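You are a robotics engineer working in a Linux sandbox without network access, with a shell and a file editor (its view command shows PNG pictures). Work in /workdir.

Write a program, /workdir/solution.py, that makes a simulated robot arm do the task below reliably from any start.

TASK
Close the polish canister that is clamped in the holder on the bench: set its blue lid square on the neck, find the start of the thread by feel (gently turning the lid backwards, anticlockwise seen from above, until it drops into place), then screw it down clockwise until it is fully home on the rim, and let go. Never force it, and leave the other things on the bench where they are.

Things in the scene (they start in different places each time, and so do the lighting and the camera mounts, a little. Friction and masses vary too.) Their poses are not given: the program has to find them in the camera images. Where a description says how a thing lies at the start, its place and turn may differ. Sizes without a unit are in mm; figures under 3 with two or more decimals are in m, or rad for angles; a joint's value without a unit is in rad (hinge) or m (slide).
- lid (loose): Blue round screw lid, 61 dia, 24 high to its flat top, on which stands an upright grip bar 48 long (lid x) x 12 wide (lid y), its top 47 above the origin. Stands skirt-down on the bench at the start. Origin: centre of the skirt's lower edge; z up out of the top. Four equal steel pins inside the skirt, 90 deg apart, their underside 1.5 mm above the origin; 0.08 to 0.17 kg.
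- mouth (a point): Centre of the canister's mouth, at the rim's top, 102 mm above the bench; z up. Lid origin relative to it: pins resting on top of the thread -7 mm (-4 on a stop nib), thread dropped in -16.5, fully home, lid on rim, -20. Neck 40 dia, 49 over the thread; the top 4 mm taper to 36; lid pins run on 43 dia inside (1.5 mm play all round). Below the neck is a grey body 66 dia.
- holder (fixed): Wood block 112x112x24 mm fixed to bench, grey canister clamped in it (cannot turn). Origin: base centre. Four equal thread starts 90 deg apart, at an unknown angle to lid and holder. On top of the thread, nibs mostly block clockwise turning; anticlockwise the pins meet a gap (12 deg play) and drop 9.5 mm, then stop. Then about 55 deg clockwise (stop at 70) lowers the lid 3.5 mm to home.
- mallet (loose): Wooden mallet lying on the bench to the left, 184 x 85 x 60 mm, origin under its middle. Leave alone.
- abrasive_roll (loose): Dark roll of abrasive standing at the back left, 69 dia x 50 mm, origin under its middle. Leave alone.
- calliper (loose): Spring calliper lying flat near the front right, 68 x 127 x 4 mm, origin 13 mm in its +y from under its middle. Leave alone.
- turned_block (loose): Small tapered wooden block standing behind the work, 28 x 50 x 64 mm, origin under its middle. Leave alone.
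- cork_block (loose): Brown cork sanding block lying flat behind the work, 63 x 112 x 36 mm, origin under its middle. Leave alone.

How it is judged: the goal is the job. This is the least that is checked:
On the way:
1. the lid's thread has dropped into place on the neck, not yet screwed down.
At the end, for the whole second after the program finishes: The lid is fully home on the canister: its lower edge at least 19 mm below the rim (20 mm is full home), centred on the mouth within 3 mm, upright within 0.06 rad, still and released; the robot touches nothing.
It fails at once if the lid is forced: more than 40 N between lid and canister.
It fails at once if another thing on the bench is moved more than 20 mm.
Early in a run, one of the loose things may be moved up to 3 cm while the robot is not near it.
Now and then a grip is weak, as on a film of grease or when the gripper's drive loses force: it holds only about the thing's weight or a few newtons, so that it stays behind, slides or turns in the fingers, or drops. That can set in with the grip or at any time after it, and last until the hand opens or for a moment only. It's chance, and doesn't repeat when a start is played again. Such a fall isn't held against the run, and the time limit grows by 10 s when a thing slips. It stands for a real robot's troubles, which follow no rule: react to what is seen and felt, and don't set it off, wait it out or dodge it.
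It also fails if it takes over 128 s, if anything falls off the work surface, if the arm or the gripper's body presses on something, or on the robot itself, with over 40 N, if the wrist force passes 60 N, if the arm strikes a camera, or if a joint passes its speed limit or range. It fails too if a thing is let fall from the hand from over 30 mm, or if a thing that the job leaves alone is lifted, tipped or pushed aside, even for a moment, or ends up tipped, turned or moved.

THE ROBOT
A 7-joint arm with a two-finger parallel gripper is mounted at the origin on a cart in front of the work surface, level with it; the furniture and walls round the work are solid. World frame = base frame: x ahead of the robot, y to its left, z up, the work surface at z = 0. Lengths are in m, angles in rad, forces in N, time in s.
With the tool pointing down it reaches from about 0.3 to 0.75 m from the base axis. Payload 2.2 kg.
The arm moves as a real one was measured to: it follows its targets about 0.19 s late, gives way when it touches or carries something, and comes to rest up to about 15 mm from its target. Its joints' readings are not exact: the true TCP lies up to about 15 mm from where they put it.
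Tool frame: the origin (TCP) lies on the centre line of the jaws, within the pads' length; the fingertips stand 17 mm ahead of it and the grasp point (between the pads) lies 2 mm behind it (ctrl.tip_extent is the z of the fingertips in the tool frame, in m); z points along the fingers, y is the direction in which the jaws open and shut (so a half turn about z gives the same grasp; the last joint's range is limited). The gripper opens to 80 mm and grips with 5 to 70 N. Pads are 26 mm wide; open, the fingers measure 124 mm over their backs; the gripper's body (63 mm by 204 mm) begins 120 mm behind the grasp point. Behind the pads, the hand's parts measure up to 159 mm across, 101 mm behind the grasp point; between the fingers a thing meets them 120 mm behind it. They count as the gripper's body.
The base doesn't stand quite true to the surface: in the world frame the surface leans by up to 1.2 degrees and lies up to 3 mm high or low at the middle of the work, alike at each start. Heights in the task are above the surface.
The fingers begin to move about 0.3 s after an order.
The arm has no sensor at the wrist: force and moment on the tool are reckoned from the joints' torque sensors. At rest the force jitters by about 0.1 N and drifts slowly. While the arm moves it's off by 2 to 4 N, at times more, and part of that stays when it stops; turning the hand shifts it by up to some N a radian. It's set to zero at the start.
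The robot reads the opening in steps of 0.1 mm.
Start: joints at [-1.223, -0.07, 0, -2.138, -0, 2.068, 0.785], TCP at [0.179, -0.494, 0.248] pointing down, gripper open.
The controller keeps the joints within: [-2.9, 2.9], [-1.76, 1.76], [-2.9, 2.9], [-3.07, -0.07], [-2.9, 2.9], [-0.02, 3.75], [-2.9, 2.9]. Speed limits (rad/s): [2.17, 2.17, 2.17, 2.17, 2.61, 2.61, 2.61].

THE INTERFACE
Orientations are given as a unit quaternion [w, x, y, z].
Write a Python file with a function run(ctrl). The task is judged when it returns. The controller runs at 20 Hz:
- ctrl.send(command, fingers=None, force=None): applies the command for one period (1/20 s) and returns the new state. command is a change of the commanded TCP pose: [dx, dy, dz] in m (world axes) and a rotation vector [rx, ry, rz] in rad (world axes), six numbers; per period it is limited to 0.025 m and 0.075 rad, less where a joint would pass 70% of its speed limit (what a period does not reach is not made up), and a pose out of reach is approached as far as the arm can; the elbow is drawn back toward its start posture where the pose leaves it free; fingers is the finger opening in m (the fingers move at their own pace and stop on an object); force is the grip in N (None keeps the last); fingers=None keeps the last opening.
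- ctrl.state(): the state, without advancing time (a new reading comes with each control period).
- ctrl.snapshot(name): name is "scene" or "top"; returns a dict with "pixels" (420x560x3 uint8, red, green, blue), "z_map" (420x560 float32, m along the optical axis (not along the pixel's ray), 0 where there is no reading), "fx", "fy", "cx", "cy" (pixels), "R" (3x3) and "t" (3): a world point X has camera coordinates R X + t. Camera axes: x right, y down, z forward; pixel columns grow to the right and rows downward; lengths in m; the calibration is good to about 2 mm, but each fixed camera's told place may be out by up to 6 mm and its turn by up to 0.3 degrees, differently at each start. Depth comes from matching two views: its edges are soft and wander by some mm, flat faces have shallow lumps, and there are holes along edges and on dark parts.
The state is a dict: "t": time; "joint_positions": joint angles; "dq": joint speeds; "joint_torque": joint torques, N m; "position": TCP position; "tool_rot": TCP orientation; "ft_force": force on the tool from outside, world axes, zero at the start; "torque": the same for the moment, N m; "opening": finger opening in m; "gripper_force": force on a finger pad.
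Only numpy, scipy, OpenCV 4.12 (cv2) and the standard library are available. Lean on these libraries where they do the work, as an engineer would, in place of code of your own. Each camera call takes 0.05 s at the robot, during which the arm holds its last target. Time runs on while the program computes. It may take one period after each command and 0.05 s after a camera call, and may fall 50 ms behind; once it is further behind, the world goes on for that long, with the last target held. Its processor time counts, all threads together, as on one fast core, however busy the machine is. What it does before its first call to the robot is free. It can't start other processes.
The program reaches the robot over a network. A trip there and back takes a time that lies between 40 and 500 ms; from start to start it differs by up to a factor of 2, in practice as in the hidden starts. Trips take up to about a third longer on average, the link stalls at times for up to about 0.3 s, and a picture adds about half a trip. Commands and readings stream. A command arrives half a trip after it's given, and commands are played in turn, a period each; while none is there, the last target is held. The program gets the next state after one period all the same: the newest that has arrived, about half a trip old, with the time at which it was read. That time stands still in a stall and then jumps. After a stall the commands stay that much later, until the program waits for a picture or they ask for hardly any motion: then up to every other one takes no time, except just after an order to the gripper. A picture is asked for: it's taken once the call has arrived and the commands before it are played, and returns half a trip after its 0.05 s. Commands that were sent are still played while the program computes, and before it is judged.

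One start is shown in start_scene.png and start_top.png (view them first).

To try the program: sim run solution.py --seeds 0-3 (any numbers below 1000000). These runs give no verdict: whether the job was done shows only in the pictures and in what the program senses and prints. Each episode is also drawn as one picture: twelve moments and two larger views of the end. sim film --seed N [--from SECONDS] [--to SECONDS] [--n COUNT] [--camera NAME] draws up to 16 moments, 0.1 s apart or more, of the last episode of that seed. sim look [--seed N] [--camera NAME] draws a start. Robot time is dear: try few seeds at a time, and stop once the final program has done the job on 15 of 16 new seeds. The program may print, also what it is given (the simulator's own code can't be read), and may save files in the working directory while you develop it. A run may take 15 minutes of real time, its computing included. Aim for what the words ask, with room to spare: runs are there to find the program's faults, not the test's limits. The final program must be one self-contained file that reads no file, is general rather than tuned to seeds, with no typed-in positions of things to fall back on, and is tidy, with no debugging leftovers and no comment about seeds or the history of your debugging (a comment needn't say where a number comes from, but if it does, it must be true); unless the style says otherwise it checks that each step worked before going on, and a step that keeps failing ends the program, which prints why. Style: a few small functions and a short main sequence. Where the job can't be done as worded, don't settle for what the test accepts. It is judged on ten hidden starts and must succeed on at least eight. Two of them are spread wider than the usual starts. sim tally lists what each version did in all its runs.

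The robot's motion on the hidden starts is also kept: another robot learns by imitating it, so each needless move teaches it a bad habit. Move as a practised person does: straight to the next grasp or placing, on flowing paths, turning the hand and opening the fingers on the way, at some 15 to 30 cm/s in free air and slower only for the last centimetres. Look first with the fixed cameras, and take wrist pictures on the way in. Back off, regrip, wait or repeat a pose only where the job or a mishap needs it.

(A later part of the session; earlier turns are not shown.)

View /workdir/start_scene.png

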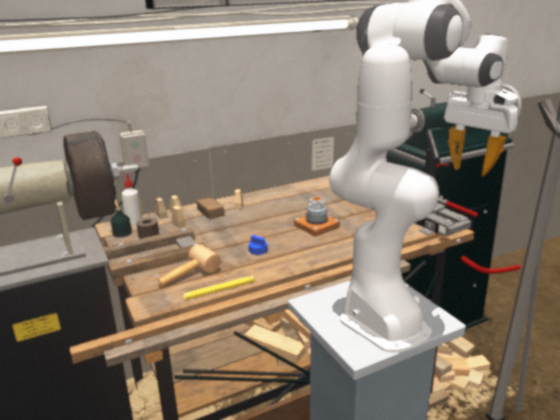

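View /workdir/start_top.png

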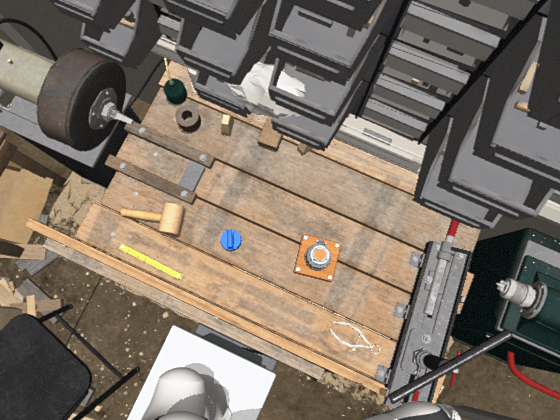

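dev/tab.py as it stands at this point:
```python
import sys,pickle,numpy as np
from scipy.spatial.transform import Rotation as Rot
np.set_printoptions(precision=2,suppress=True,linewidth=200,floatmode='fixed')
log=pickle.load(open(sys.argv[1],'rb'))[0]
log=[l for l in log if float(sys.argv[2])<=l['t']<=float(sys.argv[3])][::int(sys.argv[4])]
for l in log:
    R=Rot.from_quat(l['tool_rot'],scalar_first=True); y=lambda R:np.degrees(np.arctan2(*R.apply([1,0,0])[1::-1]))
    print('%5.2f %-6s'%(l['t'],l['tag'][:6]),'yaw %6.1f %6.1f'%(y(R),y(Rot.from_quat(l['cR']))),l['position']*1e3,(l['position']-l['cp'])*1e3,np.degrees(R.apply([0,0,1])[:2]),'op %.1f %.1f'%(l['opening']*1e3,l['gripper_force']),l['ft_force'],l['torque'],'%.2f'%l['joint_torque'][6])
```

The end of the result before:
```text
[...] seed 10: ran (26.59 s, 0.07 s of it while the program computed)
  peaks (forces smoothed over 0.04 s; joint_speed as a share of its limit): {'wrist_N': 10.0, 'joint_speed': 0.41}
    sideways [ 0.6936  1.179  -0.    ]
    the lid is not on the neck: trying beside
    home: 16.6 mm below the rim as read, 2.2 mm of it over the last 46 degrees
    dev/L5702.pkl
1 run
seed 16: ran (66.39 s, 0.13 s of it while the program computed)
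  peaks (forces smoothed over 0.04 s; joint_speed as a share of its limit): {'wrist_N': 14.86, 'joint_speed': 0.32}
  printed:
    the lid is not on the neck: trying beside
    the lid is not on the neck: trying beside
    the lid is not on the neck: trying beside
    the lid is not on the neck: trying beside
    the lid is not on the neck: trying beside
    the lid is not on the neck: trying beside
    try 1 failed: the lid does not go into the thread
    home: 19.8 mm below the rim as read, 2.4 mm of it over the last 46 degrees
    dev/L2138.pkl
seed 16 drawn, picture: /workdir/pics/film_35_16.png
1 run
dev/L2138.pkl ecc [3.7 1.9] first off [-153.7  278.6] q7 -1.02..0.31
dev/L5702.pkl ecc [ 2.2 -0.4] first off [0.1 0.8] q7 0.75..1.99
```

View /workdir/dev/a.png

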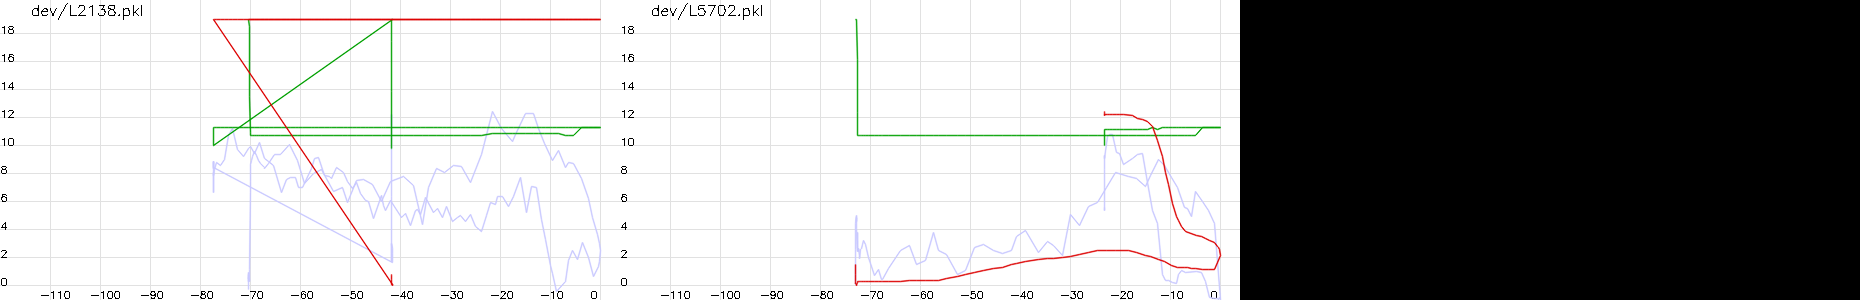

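```bash
cd /workdir; python3 dev/tab.py dev/L5702.pkl 12 22 5 | cut -c1-110; cat solution.py
```

```text
12.03 start_ yaw  -60.4  -59.9 [ 662.25 -238.45  148.12] [23.72 49.83 -5.17] [ 0.02 -0.26] op 10.0 30.5 [ 0.57
12.24 start_ yaw  -60.9  -59.9 [ 652.48 -264.04  148.13] [13.95 24.25 -5.07] [ 0.01 -0.26] op 10.0 30.5 [-0.11
12.53 lower_ yaw  -61.1  -59.9 [ 641.04 -290.58  148.03] [ 3.21 -2.18 -3.92] [ 0.02 -0.20] op 10.0 30.5 [-1.91
12.72 lower_ yaw  -61.0  -59.9 [ 640.14 -291.40  147.37] [ 6.61 -4.60 -0.03] [0.03 0.00] op 10.0 30.5 [-1.19  
12.96 lower_ yaw  -60.8  -59.9 [ 641.58 -287.93  147.13] [10.73 -1.41  1.73] [0.09 0.19] op 10.0 30.5 [-1.13 -
13.28 lower_ yaw  -60.9  -59.9 [ 639.21 -287.50  143.15] [10.18  0.16 -0.25] [-0.06  0.49] op 10.0 30.7 [-0.91
13.53 lower_ yaw  -60.8  -59.9 [ 637.53 -287.29  141.97] [9.67 0.62 0.57] [0.08 0.43] op 10.0 30.6 [0.74 0.24 
13.78 lower_ yaw  -60.9  -59.9 [ 636.17 -287.38  141.75] [8.57 0.54 2.35] [0.26 0.41] op 10.0 30.7 [ 0.70 -0.3
14.03 lower_ yaw  -60.9  -59.9 [ 634.11 -288.33  140.25] [ 6.56 -0.41  2.85] [0.23 0.39] op 10.0 30.9 [ 1.21 -
14.24 lower_ yaw  -60.9  -59.9 [ 633.65 -288.44  140.17] [ 6.10 -0.52  6.47] [0.32 0.40] op 10.0 30.9 [1.35 0.
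14.52 lower_ yaw  -60.8  -59.9 [ 633.62 -288.38  140.04] [ 6.07 -0.46 12.59] [0.40 0.37] op 10.0 30.9 [0.65 0.
14.78 lower_ yaw  -60.8  -59.9 [ 633.66 -288.35  139.84] [ 6.10 -0.43 16.14] [0.47 0.36] op 10.0 31.0 [0.15 1.
14.95 lower_ yaw  -60.7  -59.9 [ 633.84 -288.30  139.43] [ 6.29 -0.38 15.73] [0.55 0.33] op 10.1 31.3 [-0.36  
15.27 lower_ yaw  -60.7  -59.9 [ 634.11 -288.23  138.75] [ 6.56 -0.31 15.05] [0.73 0.27] op 10.2 31.8 [-0.90  
15.53 start_ yaw  -60.6  -59.9 [ 634.06 -288.20  138.72] [ 6.51 -0.28 14.97] [0.78 0.26] op 10.2 31.8 [-0.81  
15.77 start_ yaw  -60.6  -59.9 [ 634.05 -288.19  138.72] [ 6.50 -0.27  9.84] [0.79 0.26] op 10.2 31.8 [-0.66  
16.03 start_ yaw  -60.5  -59.9 [ 634.04 -288.19  138.71] [ 6.49 -0.27 -4.12] [0.79 0.27] op 10.2 31.8 [-0.99  
16.26 start_ yaw  -60.5  -59.9 [ 634.07 -288.20  138.81] [  6.52  -0.28 -13.64] [0.80 0.27] op 10.2 31.8 [-1.1
16.50 start_ yaw  -60.5  -58.7 [ 633.99 -288.42  139.64] [  6.94  -0.50 -14.27] [0.84 0.24] op 10.1 31.2 [-0.6
16.78 start_ yaw  -60.5  -46.2 [ 634.21 -288.98  141.23] [ 12.14  -1.06 -12.84] [0.96 0.18] op 10.0 30.6 [-0.8
17.00 start_ yaw  -60.4  -44.9 [ 634.68 -288.91  143.17] [ 12.63  -0.98 -10.03] [1.08 0.12] op 10.0 30.6 [-1.0
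17.20 start_ yaw  -55.6  -44.9 [ 634.19 -288.85  145.94] [12.14 -0.93 -7.26] [1.06 0.01] op 10.0 30.6 [-1.23 -
17.51 lower_ yaw  -47.0  -44.9 [ 629.70 -289.90  145.20] [10.32 -2.55 -2.60] [0.88 0.27] op 10.0 30.6 [-0.06 -
17.77 lower_ yaw  -46.2  -44.9 [ 629.46 -289.14  144.62] [10.85 -2.34 -1.18] [0.82 0.33] op 10.0 30.6 [-0.31 -
17.98 lower_ yaw  -46.1  -44.9 [ 627.60 -288.25  142.55] [ 9.07 -1.37 -1.25] [0.58 0.44] op 10.0 30.6 [-0.40 -
18.28 lower_ yaw  -46.1  -44.9 [ 625.86 -287.45  140.77] [ 7.33 -0.40 -1.03] [0.41 0.52] op 10.0 30.7 [-0.18 -
18.52 lower_ yaw  -46.0  -44.9 [ 625.87 -287.45  140.49] [ 7.35 -0.36  0.69] [0.49 0.48] op 10.0 30.7 [-0.28 -
18.77 lower_ yaw  -46.0  -44.9 [ 625.95 -287.49  140.11] [ 7.43 -0.40  2.31] [0.55 0.45] op 10.0 30.8 [-1.44 -
19.01 lower_ yaw  -46.0  -44.9 [ 626.33 -287.67  138.68] [ 7.82 -0.58  3.73] [0.74 0.37] op 10.0 30.8 [-1.40 -
19.24 lower_ yaw  -46.0  -44.9 [ 626.60 -287.80  137.70] [ 8.09 -0.71  9.00] [0.87 0.30] op 10.0 30.8 [-1.38 -
19.52 lower_ yaw  -46.0  -44.9 [ 626.62 -287.81  137.23] [ 8.10 -0.71 13.53] [0.90 0.29] op 10.0 31.0 [-1.83 -
19.77 press_ yaw  -46.0  -42.9 [ 626.98 -288.00  135.75] [ 8.60 -1.09 11.66] [1.09 0.20] op 10.0 31.2 [-1.36 -
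19.99 press_ yaw  -46.0  -37.9 [ 627.06 -288.04  135.50] [ 8.91 -1.45 10.78] [1.13 0.18] op 11.1 13.7 [-2.77 -
20.25 press_ yaw  -44.4  -33.0 [ 627.10 -288.05  135.53] [ 9.05 -1.64 10.48] [1.14 0.17] op 11.1 13.6 [-1.93 -
20.52 press_ yaw  -39.4  -29.1 [ 626.64 -288.55  135.26] [ 8.67 -2.19 10.03] [1.07 0.08] op 11.1 13.2 [-0.63 -
20.78 press_ yaw  -34.4  -24.1 [ 626.34 -288.39  132.54] [ 8.63 -1.82  7.53] [1.21 0.02] op 11.3 11.9 [ 1.59 -
20.98 sink_i yaw  -31.2  -20.5 [ 625.95 -288.31  127.98] [ 8.50 -1.80  4.59] [ 1.32 -0.04] op 11.3 11.5 [ 2.67
21.27 sink_i yaw  -25.6  -29.1 [ 625.70 -288.98  126.67] [ 8.25 -2.46 10.84] [ 1.37 -0.04] op 11.3 11.4 [ 2.94
21.46 press_ yaw  -22.9  -33.2 [ 625.73 -288.98  125.88] [ 8.33 -2.39 11.75] [ 1.43 -0.01] op 11.3 11.4 [ 3.17
21.77 press_ yaw  -27.6  -42.0 [ 625.91 -289.57  124.52] [ 8.67 -2.65  9.26] [ 1.52 -0.09] op 10.7 19.2 [ 1.13
"""Close the polish canister: fetch the lid, set it on the neck, feel for the thread, screw it home.

Places are measured in the top camera's frame. The arm's readings are tied to that frame through
the round dark cap above its wrist; the scene camera watches the lid while the arm covers it.
"""
import contextlib

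import cv2
import numpy as np
from scipy import ndimage
from scipy.interpolate import BPoly
from scipy.optimize import least_squares
from scipy.spatial.transform import Rotation as Rot

UP, FLAT = np.array([0.0, 0.0, 1.0]), np.array([1.0, 1.0, 0.0])
DEG, PERIOD = np.pi / 180, 0.05

LID_RADIUS, LID_TOP = 0.0293, 0.024  # widths are those of the outline in pictures
BAR_LENGTH, BAR_WIDTH, BAR_TOP = 0.0465, 0.011, 0.047
RIM_HEIGHT = 0.102
CAP_HEIGHT, CAP_RADIUS, CAP_SLOPE = 0.371, 0.033, 0.19  # the wrist's cap, above the TCP
SHOULDER_CLEARANCE = 0.155  # a line of sight this far from the base's axis passes the arm
LANDING_DRIFT = np.array([-0.001, 0.001, 0.0])  # what the steering leaves of the arm's drift at touch-down
SAG = 0.009  # how much lower the hand hangs than it reads, per metre of added reach
HAND_SKEW = np.array([0.022, 0.004, 0.0])  # true tilt less the joints' reading, with the arm along x

OPEN, EMPTY = 0.040, 0.006  # finger openings: round the bar; with the lid lost
STRAINED, TWISTED = 0.013, 0.0155  # openings as a blocked bar prises the fingers apart
FIRM, MEDIUM, LIGHT = 30, 18, 10  # grips to carry, screw and feel; the last two give way if the lid is blocked
PRESS = 0.010  # how far below the hand its target is kept: some 8 N on the lid
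# The lid's edge is at least this far below the rim, allowing for the error in reading it:
OFF_RIM, ON_THREAD, DROPPING, IN_THREAD, HOME = 0.0015, 0.004, 0.011, 0.0135, 0.0165


class Trouble(Exception):
    """A step did not work."""


def azimuth(v):
    return np.arctan2(v[1], v[0])


def wrap(angle, period=2 * np.pi):
    return (angle + period / 2) % period - period / 2


def circle(n):
    angles = np.linspace(0, 2 * np.pi, n, endpoint=False)
    return np.c_[np.cos(angles), np.sin(angles)]


def skew(position):
    return Rot.from_rotvec(azimuth(position) * UP).apply(HAND_SKEW)


# ------------------------------------------------------------------ seeing

class View:
    """One picture. Its colours mix linearly when raised to gamma; nudge corrects the camera's told place."""

    def __init__(self, shot, gamma, nudge):
        self.rgb, self.gamma = shot["pixels"].astype(np.float32), gamma
        self.R, self.eye = shot["R"], nudge - shot["R"].T @ shot["t"]
        self.focal = np.array([shot["fx"], shot["fy"]])
        self.centre = np.array([shot["cx"], shot["cy"]])
        depth = np.where(shot["z_map"] > 0, shot["z_map"], np.nan)
        self.cloud = self.eye + self.rays(np.dstack(np.indices(depth.shape)[::-1])) * depth[..., None]
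        x, y, z = np.moveaxis(self.cloud, -1, 0)
        self.in_reach = (abs(x - 0.53) < 0.27) & (abs(y) < 0.42) & (abs(z - 0.1) < 0.15)

    def rays(self, uv):
        return (uv - self.centre) / self.focal @ self.R[:2] + self.R[2]

    def project(self, points):
        c = (points - self.eye) @ self.R.T
        return c[..., :2] / c[..., 2:] * self.focal + self.centre

    def hit(self, uv, point, normal):
        """Where a pixel's ray meets the plane through point."""
        ray = self.rays(uv)
        return self.eye + ray * ((point - self.eye) @ normal) / (ray @ normal)


def largest(mask):
    labels, n = ndimage.label(mask)
    return labels == 1 + np.bincount(labels.ravel())[1:].argmax() if n else mask


def centroid(mask):
    return np.argwhere(mask).mean(0)[::-1]


def find_bench(top):
    """The bench's plane: a point on it and its normal."""
    p = top.cloud[top.in_reach]
    p = p[(abs(p[:, 0] - 0.52) < 0.18) & (abs(p[:, 2]) < 0.025)][::3]
    terms = np.c_[p[:, :2], np.ones(len(p))]
    c = least_squares(lambda c: terms @ c - p[:, 2], np.zeros(3), loss="cauchy", f_scale=0.003).x
    normal = np.r_[-c[:2], 1]
    return c[2] * UP, normal / np.linalg.norm(normal)


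def find_mouth(top, point, normal):
    """The centre of the disc of orange polish that shows at the rim's height."""
    high = top.in_reach & (abs((top.cloud - point) @ normal - RIM_HEIGHT) < 0.018)
    labels, _ = ndimage.label(ndimage.binary_opening(high))
    warmth = (top.rgb[..., 0] - top.rgb[..., 2]) / (top.rgb.sum(-1) + 30)
    for k in np.argsort(-np.bincount(labels.ravel())[1:])[:4] + 1:
        neck = ndimage.binary_fill_holes(labels == k)
        disc = largest(neck & (warmth > 0.65 * np.percentile(warmth[neck], 90)))
        if 50 < disc.sum() < min(170, 0.7 * neck.sum()):
            return top.hit(centroid(disc), point + RIM_HEIGHT * normal, normal)
    raise Trouble("the canister's mouth is not in view")


def lid_blob(view):
    red, green, blue = np.moveaxis(view.rgb, -1, 0)
    is_blue = blue - np.maximum(red, green) > 0.08 * (red + green + blue) + 3
    core = largest(is_blue & view.in_reach)
    if core.sum() < 40:
        raise Trouble("the lid is not in view")
    labels, _ = ndimage.label(is_blue)
    return labels == labels[core][0]


def outline(view, blob, zoom=6):
    """Sub-pixel edge of a blue blob: where its colour is half-way to that of its surroundings."""
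    (v0, u0), (v1, u1) = np.maximum(np.argwhere(blob).min(0) - 8, 0), np.argwhere(blob).max(0) + 9
    light, blob = (view.rgb[v0:v1, u0:u1] / 255) ** view.gamma, blob[v0:v1, u0:u1]
    blue = light[..., 2] - light[..., 0]

    def level(mask):
        total, weight = (ndimage.gaussian_filter(x * mask, 1.5, truncate=8) for x in (blue, 1.0))
        return total / (weight + 1e-12)

    near = ndimage.binary_dilation(blob, iterations=2)
    excess = blue - (level(ndimage.binary_erosion(blob, iterations=2)) + level(~near)) / 2
    fine = cv2.resize(np.where(near, excess, -0.1), None, fx=zoom, fy=zoom, interpolation=cv2.INTER_CUBIC)
    contours, _ = cv2.findContours(np.uint8(fine > 0), cv2.RETR_EXTERNAL, cv2.CHAIN_APPROX_NONE)
    return (max(contours, key=len)[::3, 0] + 0.5) / zoom - 0.5 + [u0, v0]


def silhouette_distance(view, uv, origin, yaw):
    """Signed distance, in pixels, from each of uv to the silhouette of an upright lid."""
    skirt = np.vstack([np.c_[LID_RADIUS * circle(36), np.full(36, z)] for z in (0, LID_TOP)])
    bar = [[x * BAR_LENGTH / 2, y * BAR_WIDTH / 2, z] for x in (-1, 1) for y in (-1, 1) for z in (0.01, BAR_TOP)]
    sides, turn = circle(72).T, Rot.from_rotvec(yaw * UP)
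    extents = [(view.project(origin + turn.apply(part)) @ sides).max(0) for part in (skirt, bar)]
    return np.min([(uv @ sides - extent).max(1) for extent in extents], axis=0)


def fit_lid(view, point, normal, yaws, match=0.4):
    """Origin and yaw of the lid standing on a plane, from its outline, which may be partly hidden."""
    blob = lid_blob(view)
    uv = outline(view, blob)
    guess = view.hit(centroid(blob), point + 0.015 * normal, normal) - 0.015 * normal
    along = np.eye(3)[:2] - np.outer(normal[:2] / normal[2], UP)

    def misfit(x, yaw):
        r = silhouette_distance(view, uv, guess + x[:2] @ along, x[2]) + x[3]
        hidden = -0.4 * np.sqrt(np.log1p((r / 0.4) ** 2))  # an edge inside the silhouette counts for little
        return np.r_[np.where(r < 0, hidden, r), 2 * (x[2] - yaw), 5 * x[3]]

    fit = min((least_squares(misfit, [0, 0, yaw, 0], x_scale=[0.003, 0.003, 0.1, 1], ftol=1e-3, args=(yaw,))
               for yaw in yaws), key=lambda fit: fit.cost)
    if np.mean(abs(fit.fun) < 0.4) < match:
        raise Trouble("the lid is not seen standing upright")
    return guess + fit.x[:2] @ along, fit.x[2]


def bar_yaw(top):
    """The direction of the grip bar, from the edges inside the lid's outline."""
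    blob = lid_blob(top)
    inner, shade = ndimage.binary_erosion(blob, iterations=2), top.rgb[..., 2]
    slope = cv2.Scharr(shade, -1, 1, 0)[inner] + 1j * cv2.Scharr(shade, -1, 0, 1)[inner]
    angle = np.angle((slope ** 2).sum()) / 2 + np.pi / 2
    a, b = (top.hit(centroid(blob) + k * np.array([np.cos(angle), np.sin(angle)]), 0 * UP, UP) for k in (0, 1))
    return azimuth(b - a)


def sideways_miss(scene, expected, yaw):
    """How far to one side of expected the held lid is seen; zero without a clear view of it."""
    across = np.cross(UP, expected - scene.eye)
    across /= np.linalg.norm(across)
    with contextlib.suppress(Trouble):
        miss = (fit_lid(scene, expected, UP, [yaw], match=0.5)[0] - expected) @ across
        if abs(miss) < 0.02:
            return miss * across
    return np.zeros(3)


def arm_error(top, arm):
    """Where the top camera sees the wrist's cap, less where the joints put it; None if it is hidden."""
    wrist = arm.tool * Rot.from_rotvec((np.pi / 4 - arm.wrist) * UP)
    centre = told = arm.position - CAP_HEIGHT * wrist.apply(UP)
    face = (wrist * Rot.from_euler("y", -CAP_SLOPE)).as_matrix()
    spokes, grey = circle(90) @ face[:, :2].T, top.rgb.mean(-1)
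    shelves = ndimage.binary_dilation(top.cloud[..., 2] > told[2] + 0.1, iterations=5)
    for span, tolerance in (0.022, 0.003), (0.004, 0.0007):
        radii = np.arange(CAP_RADIUS - span, CAP_RADIUS + span, 0.0002)
        uv = top.project(centre + spokes[:, None] * radii[:, None])
        lines = ndimage.map_coordinates(grey, [uv[..., 1], uv[..., 0]], order=1)
        bright = lines > 1.5 * np.median(lines[:, :5])
        u, v = uv[np.arange(len(uv)), bright.argmax(1)].T
        clear = bright.any(1) & ~bright[:, 0] & ~ndimage.map_coordinates(shelves, [v, u], order=0)
        edge = (spokes * radii[bright.argmax(1), None])[clear] @ face[:, :2]
        if len(edge) < 35:
            return None
        fit = least_squares(lambda c: np.linalg.norm(edge - c, axis=1) - CAP_RADIUS, np.zeros(2),
                            loss="cauchy", f_scale=tolerance)
        centre = centre + face[:, :2] @ fit.x
    local = (top.cloud - centre) @ face
    on_cap = (np.linalg.norm(local[..., :2], axis=-1) < 0.75 * CAP_RADIUS) & (abs(local[..., 2]) < 0.03)
    if np.sum(abs(fit.fun) < 0.001) < 35 or on_cap.sum() < 50:
        return None
    return top.hit(top.project(centre), centre + np.median(local[on_cap, 2]) * face[:, 2], face[:, 2]) - told


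class Site:
    """The bench, the mouth, the scene camera's offset, and where the lid was last seen."""

    def __init__(self, arm):
        top, scene = arm.look("top"), arm.look("scene")
        self.bench = find_bench(top)
        self.mouth = find_mouth(top, *self.bench)
        self.see_lid_from_top(top, match=0.4)
        offset = self.lid - fit_lid(scene, *self.bench, [self.lid_yaw])[0]
< truncated lines 268-306 >
...   """A hand that points at the bench: its commanded pose (goal, goal_yaw) and its newest readings."""

    def __init__(self, ctrl):
        self.ctrl, self.state = ctrl, ctrl.state()
        self.goal, self.goal_rotation = self.position.copy(), self.tool
        self.goal_yaw, self.tilt = azimuth(self.tool.apply([1, 0, 0])), np.zeros(3)
        self.normal = UP  # the bench's
        self.error = None  # where the top camera sees the wrist, less its reading
        self.slack = np.zeros(3)  # where the free hand comes to rest sideways, less its target
        self.grip_height = LID_TOP + ctrl.tip_extent  # TCP over the lid's origin, fingertips on its top

    position = property(lambda self: self.state["position"])
    opening = property(lambda self: self.state["opening"])
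    wrist = property(lambda self: self.state["joint_positions"][6])
    tool = property(lambda self: Rot.from_quat(self.state["tool_rot"], scalar_first=True))
    yaw = property(lambda self: self.goal_yaw + wrap(azimuth(self.tool.apply([1, 0, 0])) - self.goal_yaw))

    def step(self, goal, yaw, **grip):
        self.tilt = self.tilt + 0.2 * (np.cross(UP, self.normal) - skew(goal) - self.tilt)
        rotation = Rot.from_rotvec(self.tilt) * Rot.from_euler("xz", [np.pi, yaw])
        turn = (rotation * self.goal_rotation.inv()).as_rotvec()
        self.state = self.ctrl.send(np.r_[goal - self.goal, turn], **grip)
        self.goal, self.goal_yaw, self.goal_rotation = goal, yaw, rotation

    def wait(self, seconds, **grip):
        for _ in range(round(seconds / PERIOD)):
            self.step(self.goal, self.goal_yaw, **grip)

    def glide(self, *points, yaw=None, speed=0.28, creep=0.0, holding=False, **grip):
        """Follow the Bezier curve through the control points, slowly for its last creep metres."""
        curve = BPoly(np.array([self.goal, *points])[:, None], [0, 1])(np.linspace(0, 1, 100))
        length = np.r_[0, np.cumsum(np.linalg.norm(np.diff(curve, axis=0), axis=1) + 1e-9)]
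        yaw0, turn = self.goal_yaw, 0 if yaw is None else yaw - self.goal_yaw
        fast = round(max((length[-1] - creep) / speed, abs(turn) / 1.2, 0.25) / PERIOD)
        ease = np.hanning(min(fast, 10) + 2)[1:-1]
        slow = np.full(round(creep / 0.03 / PERIOD), 0.03 * PERIOD)
        pace = np.convolve(np.r_[np.full(fast, (length[-1] - slow.sum()) / fast), slow], ease / ease.sum())
        done, throttle = 0.0, 1.0
        for stride in pace:
            if holding and self.opening < EMPTY:
                throttle -= 0.2
                if throttle < 0.1:
                    break
            done += throttle * stride
            share = min(done / (length[-1] - creep), 1)
            self.step(np.array([np.interp(done, length, c) for c in curve.T]), yaw0 + share * turn, **grip)
        if holding:
            self.check_hold()

    def offset(self, near):
        """The TCP's true place less its reading, with the hand near a given point."""
        return self.error + CAP_HEIGHT * np.cross(UP, skew(near))

    def check_hold(self):
        if self.opening < EMPTY:
            raise Trouble("the lid is not in the fingers")

    def look(self, camera, nudge=0.0):
        shot = self.ctrl.snapshot(camera)
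        self.state = self.ctrl.state()
        return View(shot, 2.2 if camera == "scene" else 1.0, nudge)

    def locate(self):
        """With the hand at rest, update its error; says whether the wrist was seen."""
        error = arm_error(self.look("top"), self)
        if error is not None:
            self.error = error
        if self.error is None:
            raise Trouble("the wrist is not in view")
        return error is not None


def close_fingers(arm, force):
    arm.wait(0.7, fingers=0.0, force=force)


def press_and_turn(arm, rate, near, press=PRESS):
    """One period of turning under light pressure. The hand goes with the lid sideways, but stays near."""
    arm.check_hold()
    outwards = near * FLAT / np.linalg.norm(near[:2])  # the way the pressed arm yields
    place = np.r_[np.clip(arm.position, near - 0.006, near + 0.006)[:2], arm.position[2]]
    target = place - arm.slack - press * (UP + 0.2 * outwards)
    yaw = np.clip(arm.goal_yaw + rate * PERIOD,  # the target never gets far ahead of the hand
                  min(arm.goal_yaw, arm.yaw - 24 * DEG), max(arm.goal_yaw, arm.yaw + 12 * DEG))
    arm.step(arm.goal + 0.1 * (target - arm.goal), yaw)


def regrip(arm, force, yaw):
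    """Loosen the resting lid so that it settles, follow it down with the fingertips, and take it again."""
    loose = arm.opening + 0.012
    arm.glide(arm.goal, yaw=yaw, fingers=loose)
    for _ in range(50):
        if arm.opening > loose - 0.001 and arm.state["gripper_force"] > 1:
            break
        arm.step(arm.goal + 0.1 * (arm.position[2] - PRESS - arm.goal[2]) * UP, yaw)
    close_fingers(arm, force)
    arm.wait(0.5)


def let_go(arm):
    """Take the pressure off while the fingers open, then rise clear."""
    arm.glide(arm.position - arm.slack, fingers=OPEN)
    arm.glide(arm.goal + 0.07 * UP, speed=0.2)


# ------------------------------------------------------------------ the steps

def reach_lid(arm, site):
    """Fly to just above the lid, look again, and come down until the fingertips rest on it."""
    middle = azimuth(site.lid) + np.pi / 4 - 0.25  # leaves the last joint room to turn both ways
    yaw = middle + wrap(site.lid_yaw - middle, np.pi)
    hover = site.lid + 0.11 * UP
    if site.lid_in_side_view:
        hover[0] = min(hover[0], 0.57)  # further out, the shelves hide the wrist from the top camera
    arm.glide(hover * FLAT + max(arm.goal[2], hover[2] + 0.05) * UP, hover, yaw=yaw, fingers=OPEN)
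    if site.lid_in_side_view:
        site.see_lid_from_side(arm, [yaw])
        yaw = site.lid_yaw
    arm.locate()
    arm.slack = (arm.position - arm.goal) * FLAT
    touch = site.lid + arm.grip_height * UP - arm.offset(site.lid) - arm.slack
    arm.glide(touch + 0.06 * UP, touch + 0.04 * UP, touch - 0.004 * UP, yaw=yaw, speed=0.15, creep=0.012)


def grasp_lid(arm, site):
    """Grip the bar; returns the lid's origin in the tool's frame."""
    for _ in range(3):
        close_fingers(arm, FIRM)
        if site.lid_in_side_view:
            site.see_lid_from_side(arm, [arm.goal_yaw], match=0.3)
        else:
            arm.wait(0.5)
        arm.check_hold()
        if arm.opening < STRAINED and arm.state["gripper_force"] > 0.7 * FIRM:
            held = arm.tool.inv().apply(site.lid - arm.offset(site.lid) - arm.position)
            return held if site.lid_in_side_view else np.array([held[0], 0, arm.grip_height])
        print("the grip is not firm: taking it again")
        arm.wait(0.6, fingers=OPEN)
    raise Trouble("no firm grip on the bar")


def carry_lid(arm, site, held):
    """Bring the lid to the mouth and look; returns the TCP's reading with the lid's origin at the mouth."""
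    swing = azimuth(site.mouth) - azimuth(site.lid)
    turn = swing + arm.wrist - np.clip(arm.wrist, -1.0, 1.5)  # the last joint moves only to gain room
    tool = Rot.from_rotvec(turn * UP) * arm.tool
    hover = site.mouth + 0.014 * UP - tool.apply(held) - arm.offset(site.mouth)
    wrist_hidden, error_before = site.wrist_hidden(hover), arm.error
    hover += (site.sidestep() if wrist_hidden else 0) - arm.slack
    lift = (0.03 if site.lid_on_neck else 0.14) * UP
    arm.glide(arm.goal + lift, hover + 0.35 * lift, hover + 0.45 * lift, hover,
              yaw=arm.goal_yaw + turn, creep=0.015, holding=True)
    side = arm.look("scene", site.nudge) if wrist_hidden or not arm.locate() else None
    arm.check_hold()
    arm.slack = (arm.position - arm.goal) * FLAT
    seat = site.mouth - arm.tool.apply(held) - arm.offset(site.mouth)
    seat[2] += (arm.error - error_before)[2] / 2  # the camera's heights are no surer than the joints'
    seat[2] += SAG * (np.linalg.norm(site.mouth[:2]) - np.linalg.norm(site.lid[:2]))
    if side:
        seat -= sideways_miss(side, site.mouth + arm.position - seat, arm.yaw)
    return seat - LANDING_DRIFT


def lower_lid(arm, seat):
    """Come straight down on seat, steering out the arm's drift, and press; returns the depth reached."""
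    sent = [arm.goal] * 13  # about as many periods as pass before a command shows in the readings
    while arm.goal[2] > seat[2] - 0.006 - PRESS:
        arm.check_hold()
        if arm.position[2] > seat[2] + 0.002:
            arm.slack += 0.2 * ((arm.position - sent[-13]) * FLAT - arm.slack)
        speed = 0.008 if seat[2] - 0.004 < arm.goal[2] < seat[2] + 0.009 else 0.025
        sent.append(arm.goal + 0.3 * (seat - arm.slack - arm.goal) * FLAT - speed * PERIOD * UP)
        arm.step(sent[-1], arm.goal_yaw)
    for _ in range(16):
        if seat[2] - arm.position[2] > ON_THREAD:
            break
        arm.wait(PERIOD)
    return seat[2] - arm.position[2]


def sink_into_gap(arm, level):
    """Stop turning, ease off the gap's wall if the lid has met it, and follow the lid down; says if it went."""
    yaw = arm.yaw - (6 * DEG if arm.opening > STRAINED else 0)
    arm.glide(arm.goal * FLAT + (level - HOME - PRESS) * UP, yaw=yaw)
    for _ in range(30):
        if level - arm.position[2] > IN_THREAD:
            return True
        arm.wait(PERIOD)
    return False


def find_thread(arm, level):
    """Turn anticlockwise with a light grip, a good quarter turn at most; says whether the lid dropped."""
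    start, near, grip = arm.yaw, arm.position, None
    for _ in range(300):
        depth = level - arm.position[2]
        if grip != LIGHT and (grip is None or depth > ON_THREAD):  # off the neck, a light grip would let it tilt
            grip = LIGHT if depth > ON_THREAD else MEDIUM
            arm.wait(PERIOD, fingers=0.0, force=grip)
        if arm.opening > STRAINED and arm.state["gripper_force"] < 0.7 * LIGHT:
            print("the grip has gone weak: taking it again")
            regrip(arm, grip, arm.yaw - 5 * DEG)
        elif depth > DROPPING or arm.opening > STRAINED:
            return sink_into_gap(arm, level)
        elif arm.yaw > start + (105 if depth > ON_THREAD else 20) * DEG or arm.wrist < -2.7:  # a nib is soon passed
            break
        press_and_turn(arm, 20 * DEG, near)
    return False


def start_thread(arm, seat):
    """Set the lid on the neck and find the thread; if it stands on the rim, lift it and try just beside."""
    yaw = arm.goal_yaw
    for k, offset in enumerate([(0, 0), *0.0055 * circle(6)[[3, 0, 4, 1, 5, 2]]]):
        spot = seat + [*offset, 0]
        above = spot - arm.slack + 0.013 * UP
        if k:
            print("the lid is not on the neck: trying beside")
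            arm.glide(arm.goal * FLAT + above[2] * UP, speed=0.06, holding=True, fingers=0.0, force=FIRM)
        if k or np.linalg.norm(above - arm.goal) > 0.013:
            arm.glide(above + 0.008 * UP, above, yaw=yaw + k % 2 * 15 * DEG, speed=0.12)  # the turn misses a nib
            arm.wait(0.4)
        depth = lower_lid(arm, spot)
        if depth < -0.004:
            raise Trouble("the lid has slid in the fingers")
        if depth > OFF_RIM and find_thread(arm, seat[2]):
            return
    raise Trouble("the lid does not go into the thread")


def screw_home(arm, level):
    """Turn clockwise to a set angle past where the thread begins to draw the lid down; check that it is home."""
    yaws, depths, extra, regrips = [], [], 0.0, 0
    start, lead_in, near = arm.yaw, arm.yaw, arm.position
    arm.wait(PERIOD, fingers=0.0, force=MEDIUM)
    for _ in range(400):
        end = lead_in - 42 * DEG - extra
        press_and_turn(arm, np.clip(5 * (end - arm.goal_yaw), -35 * DEG, 0), near, press=0.8 * PRESS)
        depth = level - arm.position[2]
        if arm.yaw < start - 3 * DEG:
            yaws.append(arm.yaw)
            depths.append(depth)
            if depth < min(depths) + 0.0005:
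                lead_in = arm.yaw
        arrived = arm.yaw < end + 5 * DEG
        if regrips > 2 or extra > 13 * DEG or arm.yaw < start - 115 * DEG or arm.wrist > 2.8:
            break
        if depths and arm.opening > (STRAINED if arrived else TWISTED):
            print("the bar twists in the fingers: taking it again")
            regrips += 1
            regrip(arm, MEDIUM, arm.yaw + 10 * DEG)
        elif arrived:
            sinking = depth - np.interp(-arm.yaw - 5 * DEG, -np.minimum.accumulate(yaws), depths)
            if sinking < 0.0002 and depth > max(HOME, min(depths) + 0.0015):
                print(f"home: {1000 * depth:.1f} mm below the rim as read, {1000 * (depth - min(depths)):.1f} mm "
                      f"of it over the last {(yaws[np.argmin(depths)] - arm.yaw) / DEG:.0f} degrees")
                return
            extra += 6 * DEG
    raise Trouble("the lid did not screw fully home")


def put_down(arm, site):
    """Stand the lid on the bench where it first was, to take it afresh."""
    spot = site.free_spot + arm.grip_height * UP - arm.offset(site.free_spot)
    high = site.mouth[2] + 0.11
    yaw = azimuth(spot) + np.pi / 4 - 0.25
    arm.glide(arm.goal + 0.04 * UP, speed=0.08, holding=True, fingers=0.0, force=FIRM)
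    arm.glide(arm.goal * FLAT + high * UP, spot * FLAT + high * UP, spot + 0.08 * UP, spot - 0.003 * UP,
              yaw=yaw, creep=0.03, holding=True)
    arm.wait(0.6)


def recover(arm, site):
    """Free the hand safely, then find the lid: from the side, or else with the arm out of the top camera's way."""
    if EMPTY < arm.opening < OPEN / 2 and site.mouth[2] + arm.grip_height - (arm.position + arm.error)[2] < IN_THREAD:
        with contextlib.suppress(Trouble):
            put_down(arm, site)
    if arm.opening > EMPTY or arm.goal[2] < 0.1:
        let_go(arm)
    try:
        site.see_lid_from_side(arm, np.arange(4) * np.pi / 4, match=0.75)
    except Trouble:
        aside = np.array([0.32, 0.28, 0.26])
        arm.glide(arm.goal * FLAT + 0.3 * UP, aside, yaw=azimuth(aside) + np.pi / 4, fingers=OPEN)
        site.see_lid_from_top(arm.look("top"), match=0.75)


def close_canister(arm, site):
    reach_lid(arm, site)
    held = grasp_lid(arm, site)
    if site.lid_on_neck and np.linalg.norm((site.lid - site.mouth)[:2]) < 0.003:
        seat = site.mouth + arm.grip_height * UP - arm.error
        if not find_thread(arm, seat[2]):
            raise Trouble("the lid does not go into the thread")
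    else:
        seat = carry_lid(arm, site, held)
        start_thread(arm, seat)
    screw_home(arm, seat[2])
    let_go(arm)


def run(ctrl):
    arm = Arm(ctrl)
    try:
        site = Site(arm)
        arm.normal = site.bench[1]
        for attempt in 1, 2, 3:
            try:
                return close_canister(arm, site)
            except Trouble as trouble:
                print(f"try {attempt} failed: {trouble}")
            recover(arm, site)
        print("stopping: three tries failed")
    except Trouble as trouble:
        print(f"stopping: {trouble}")
```

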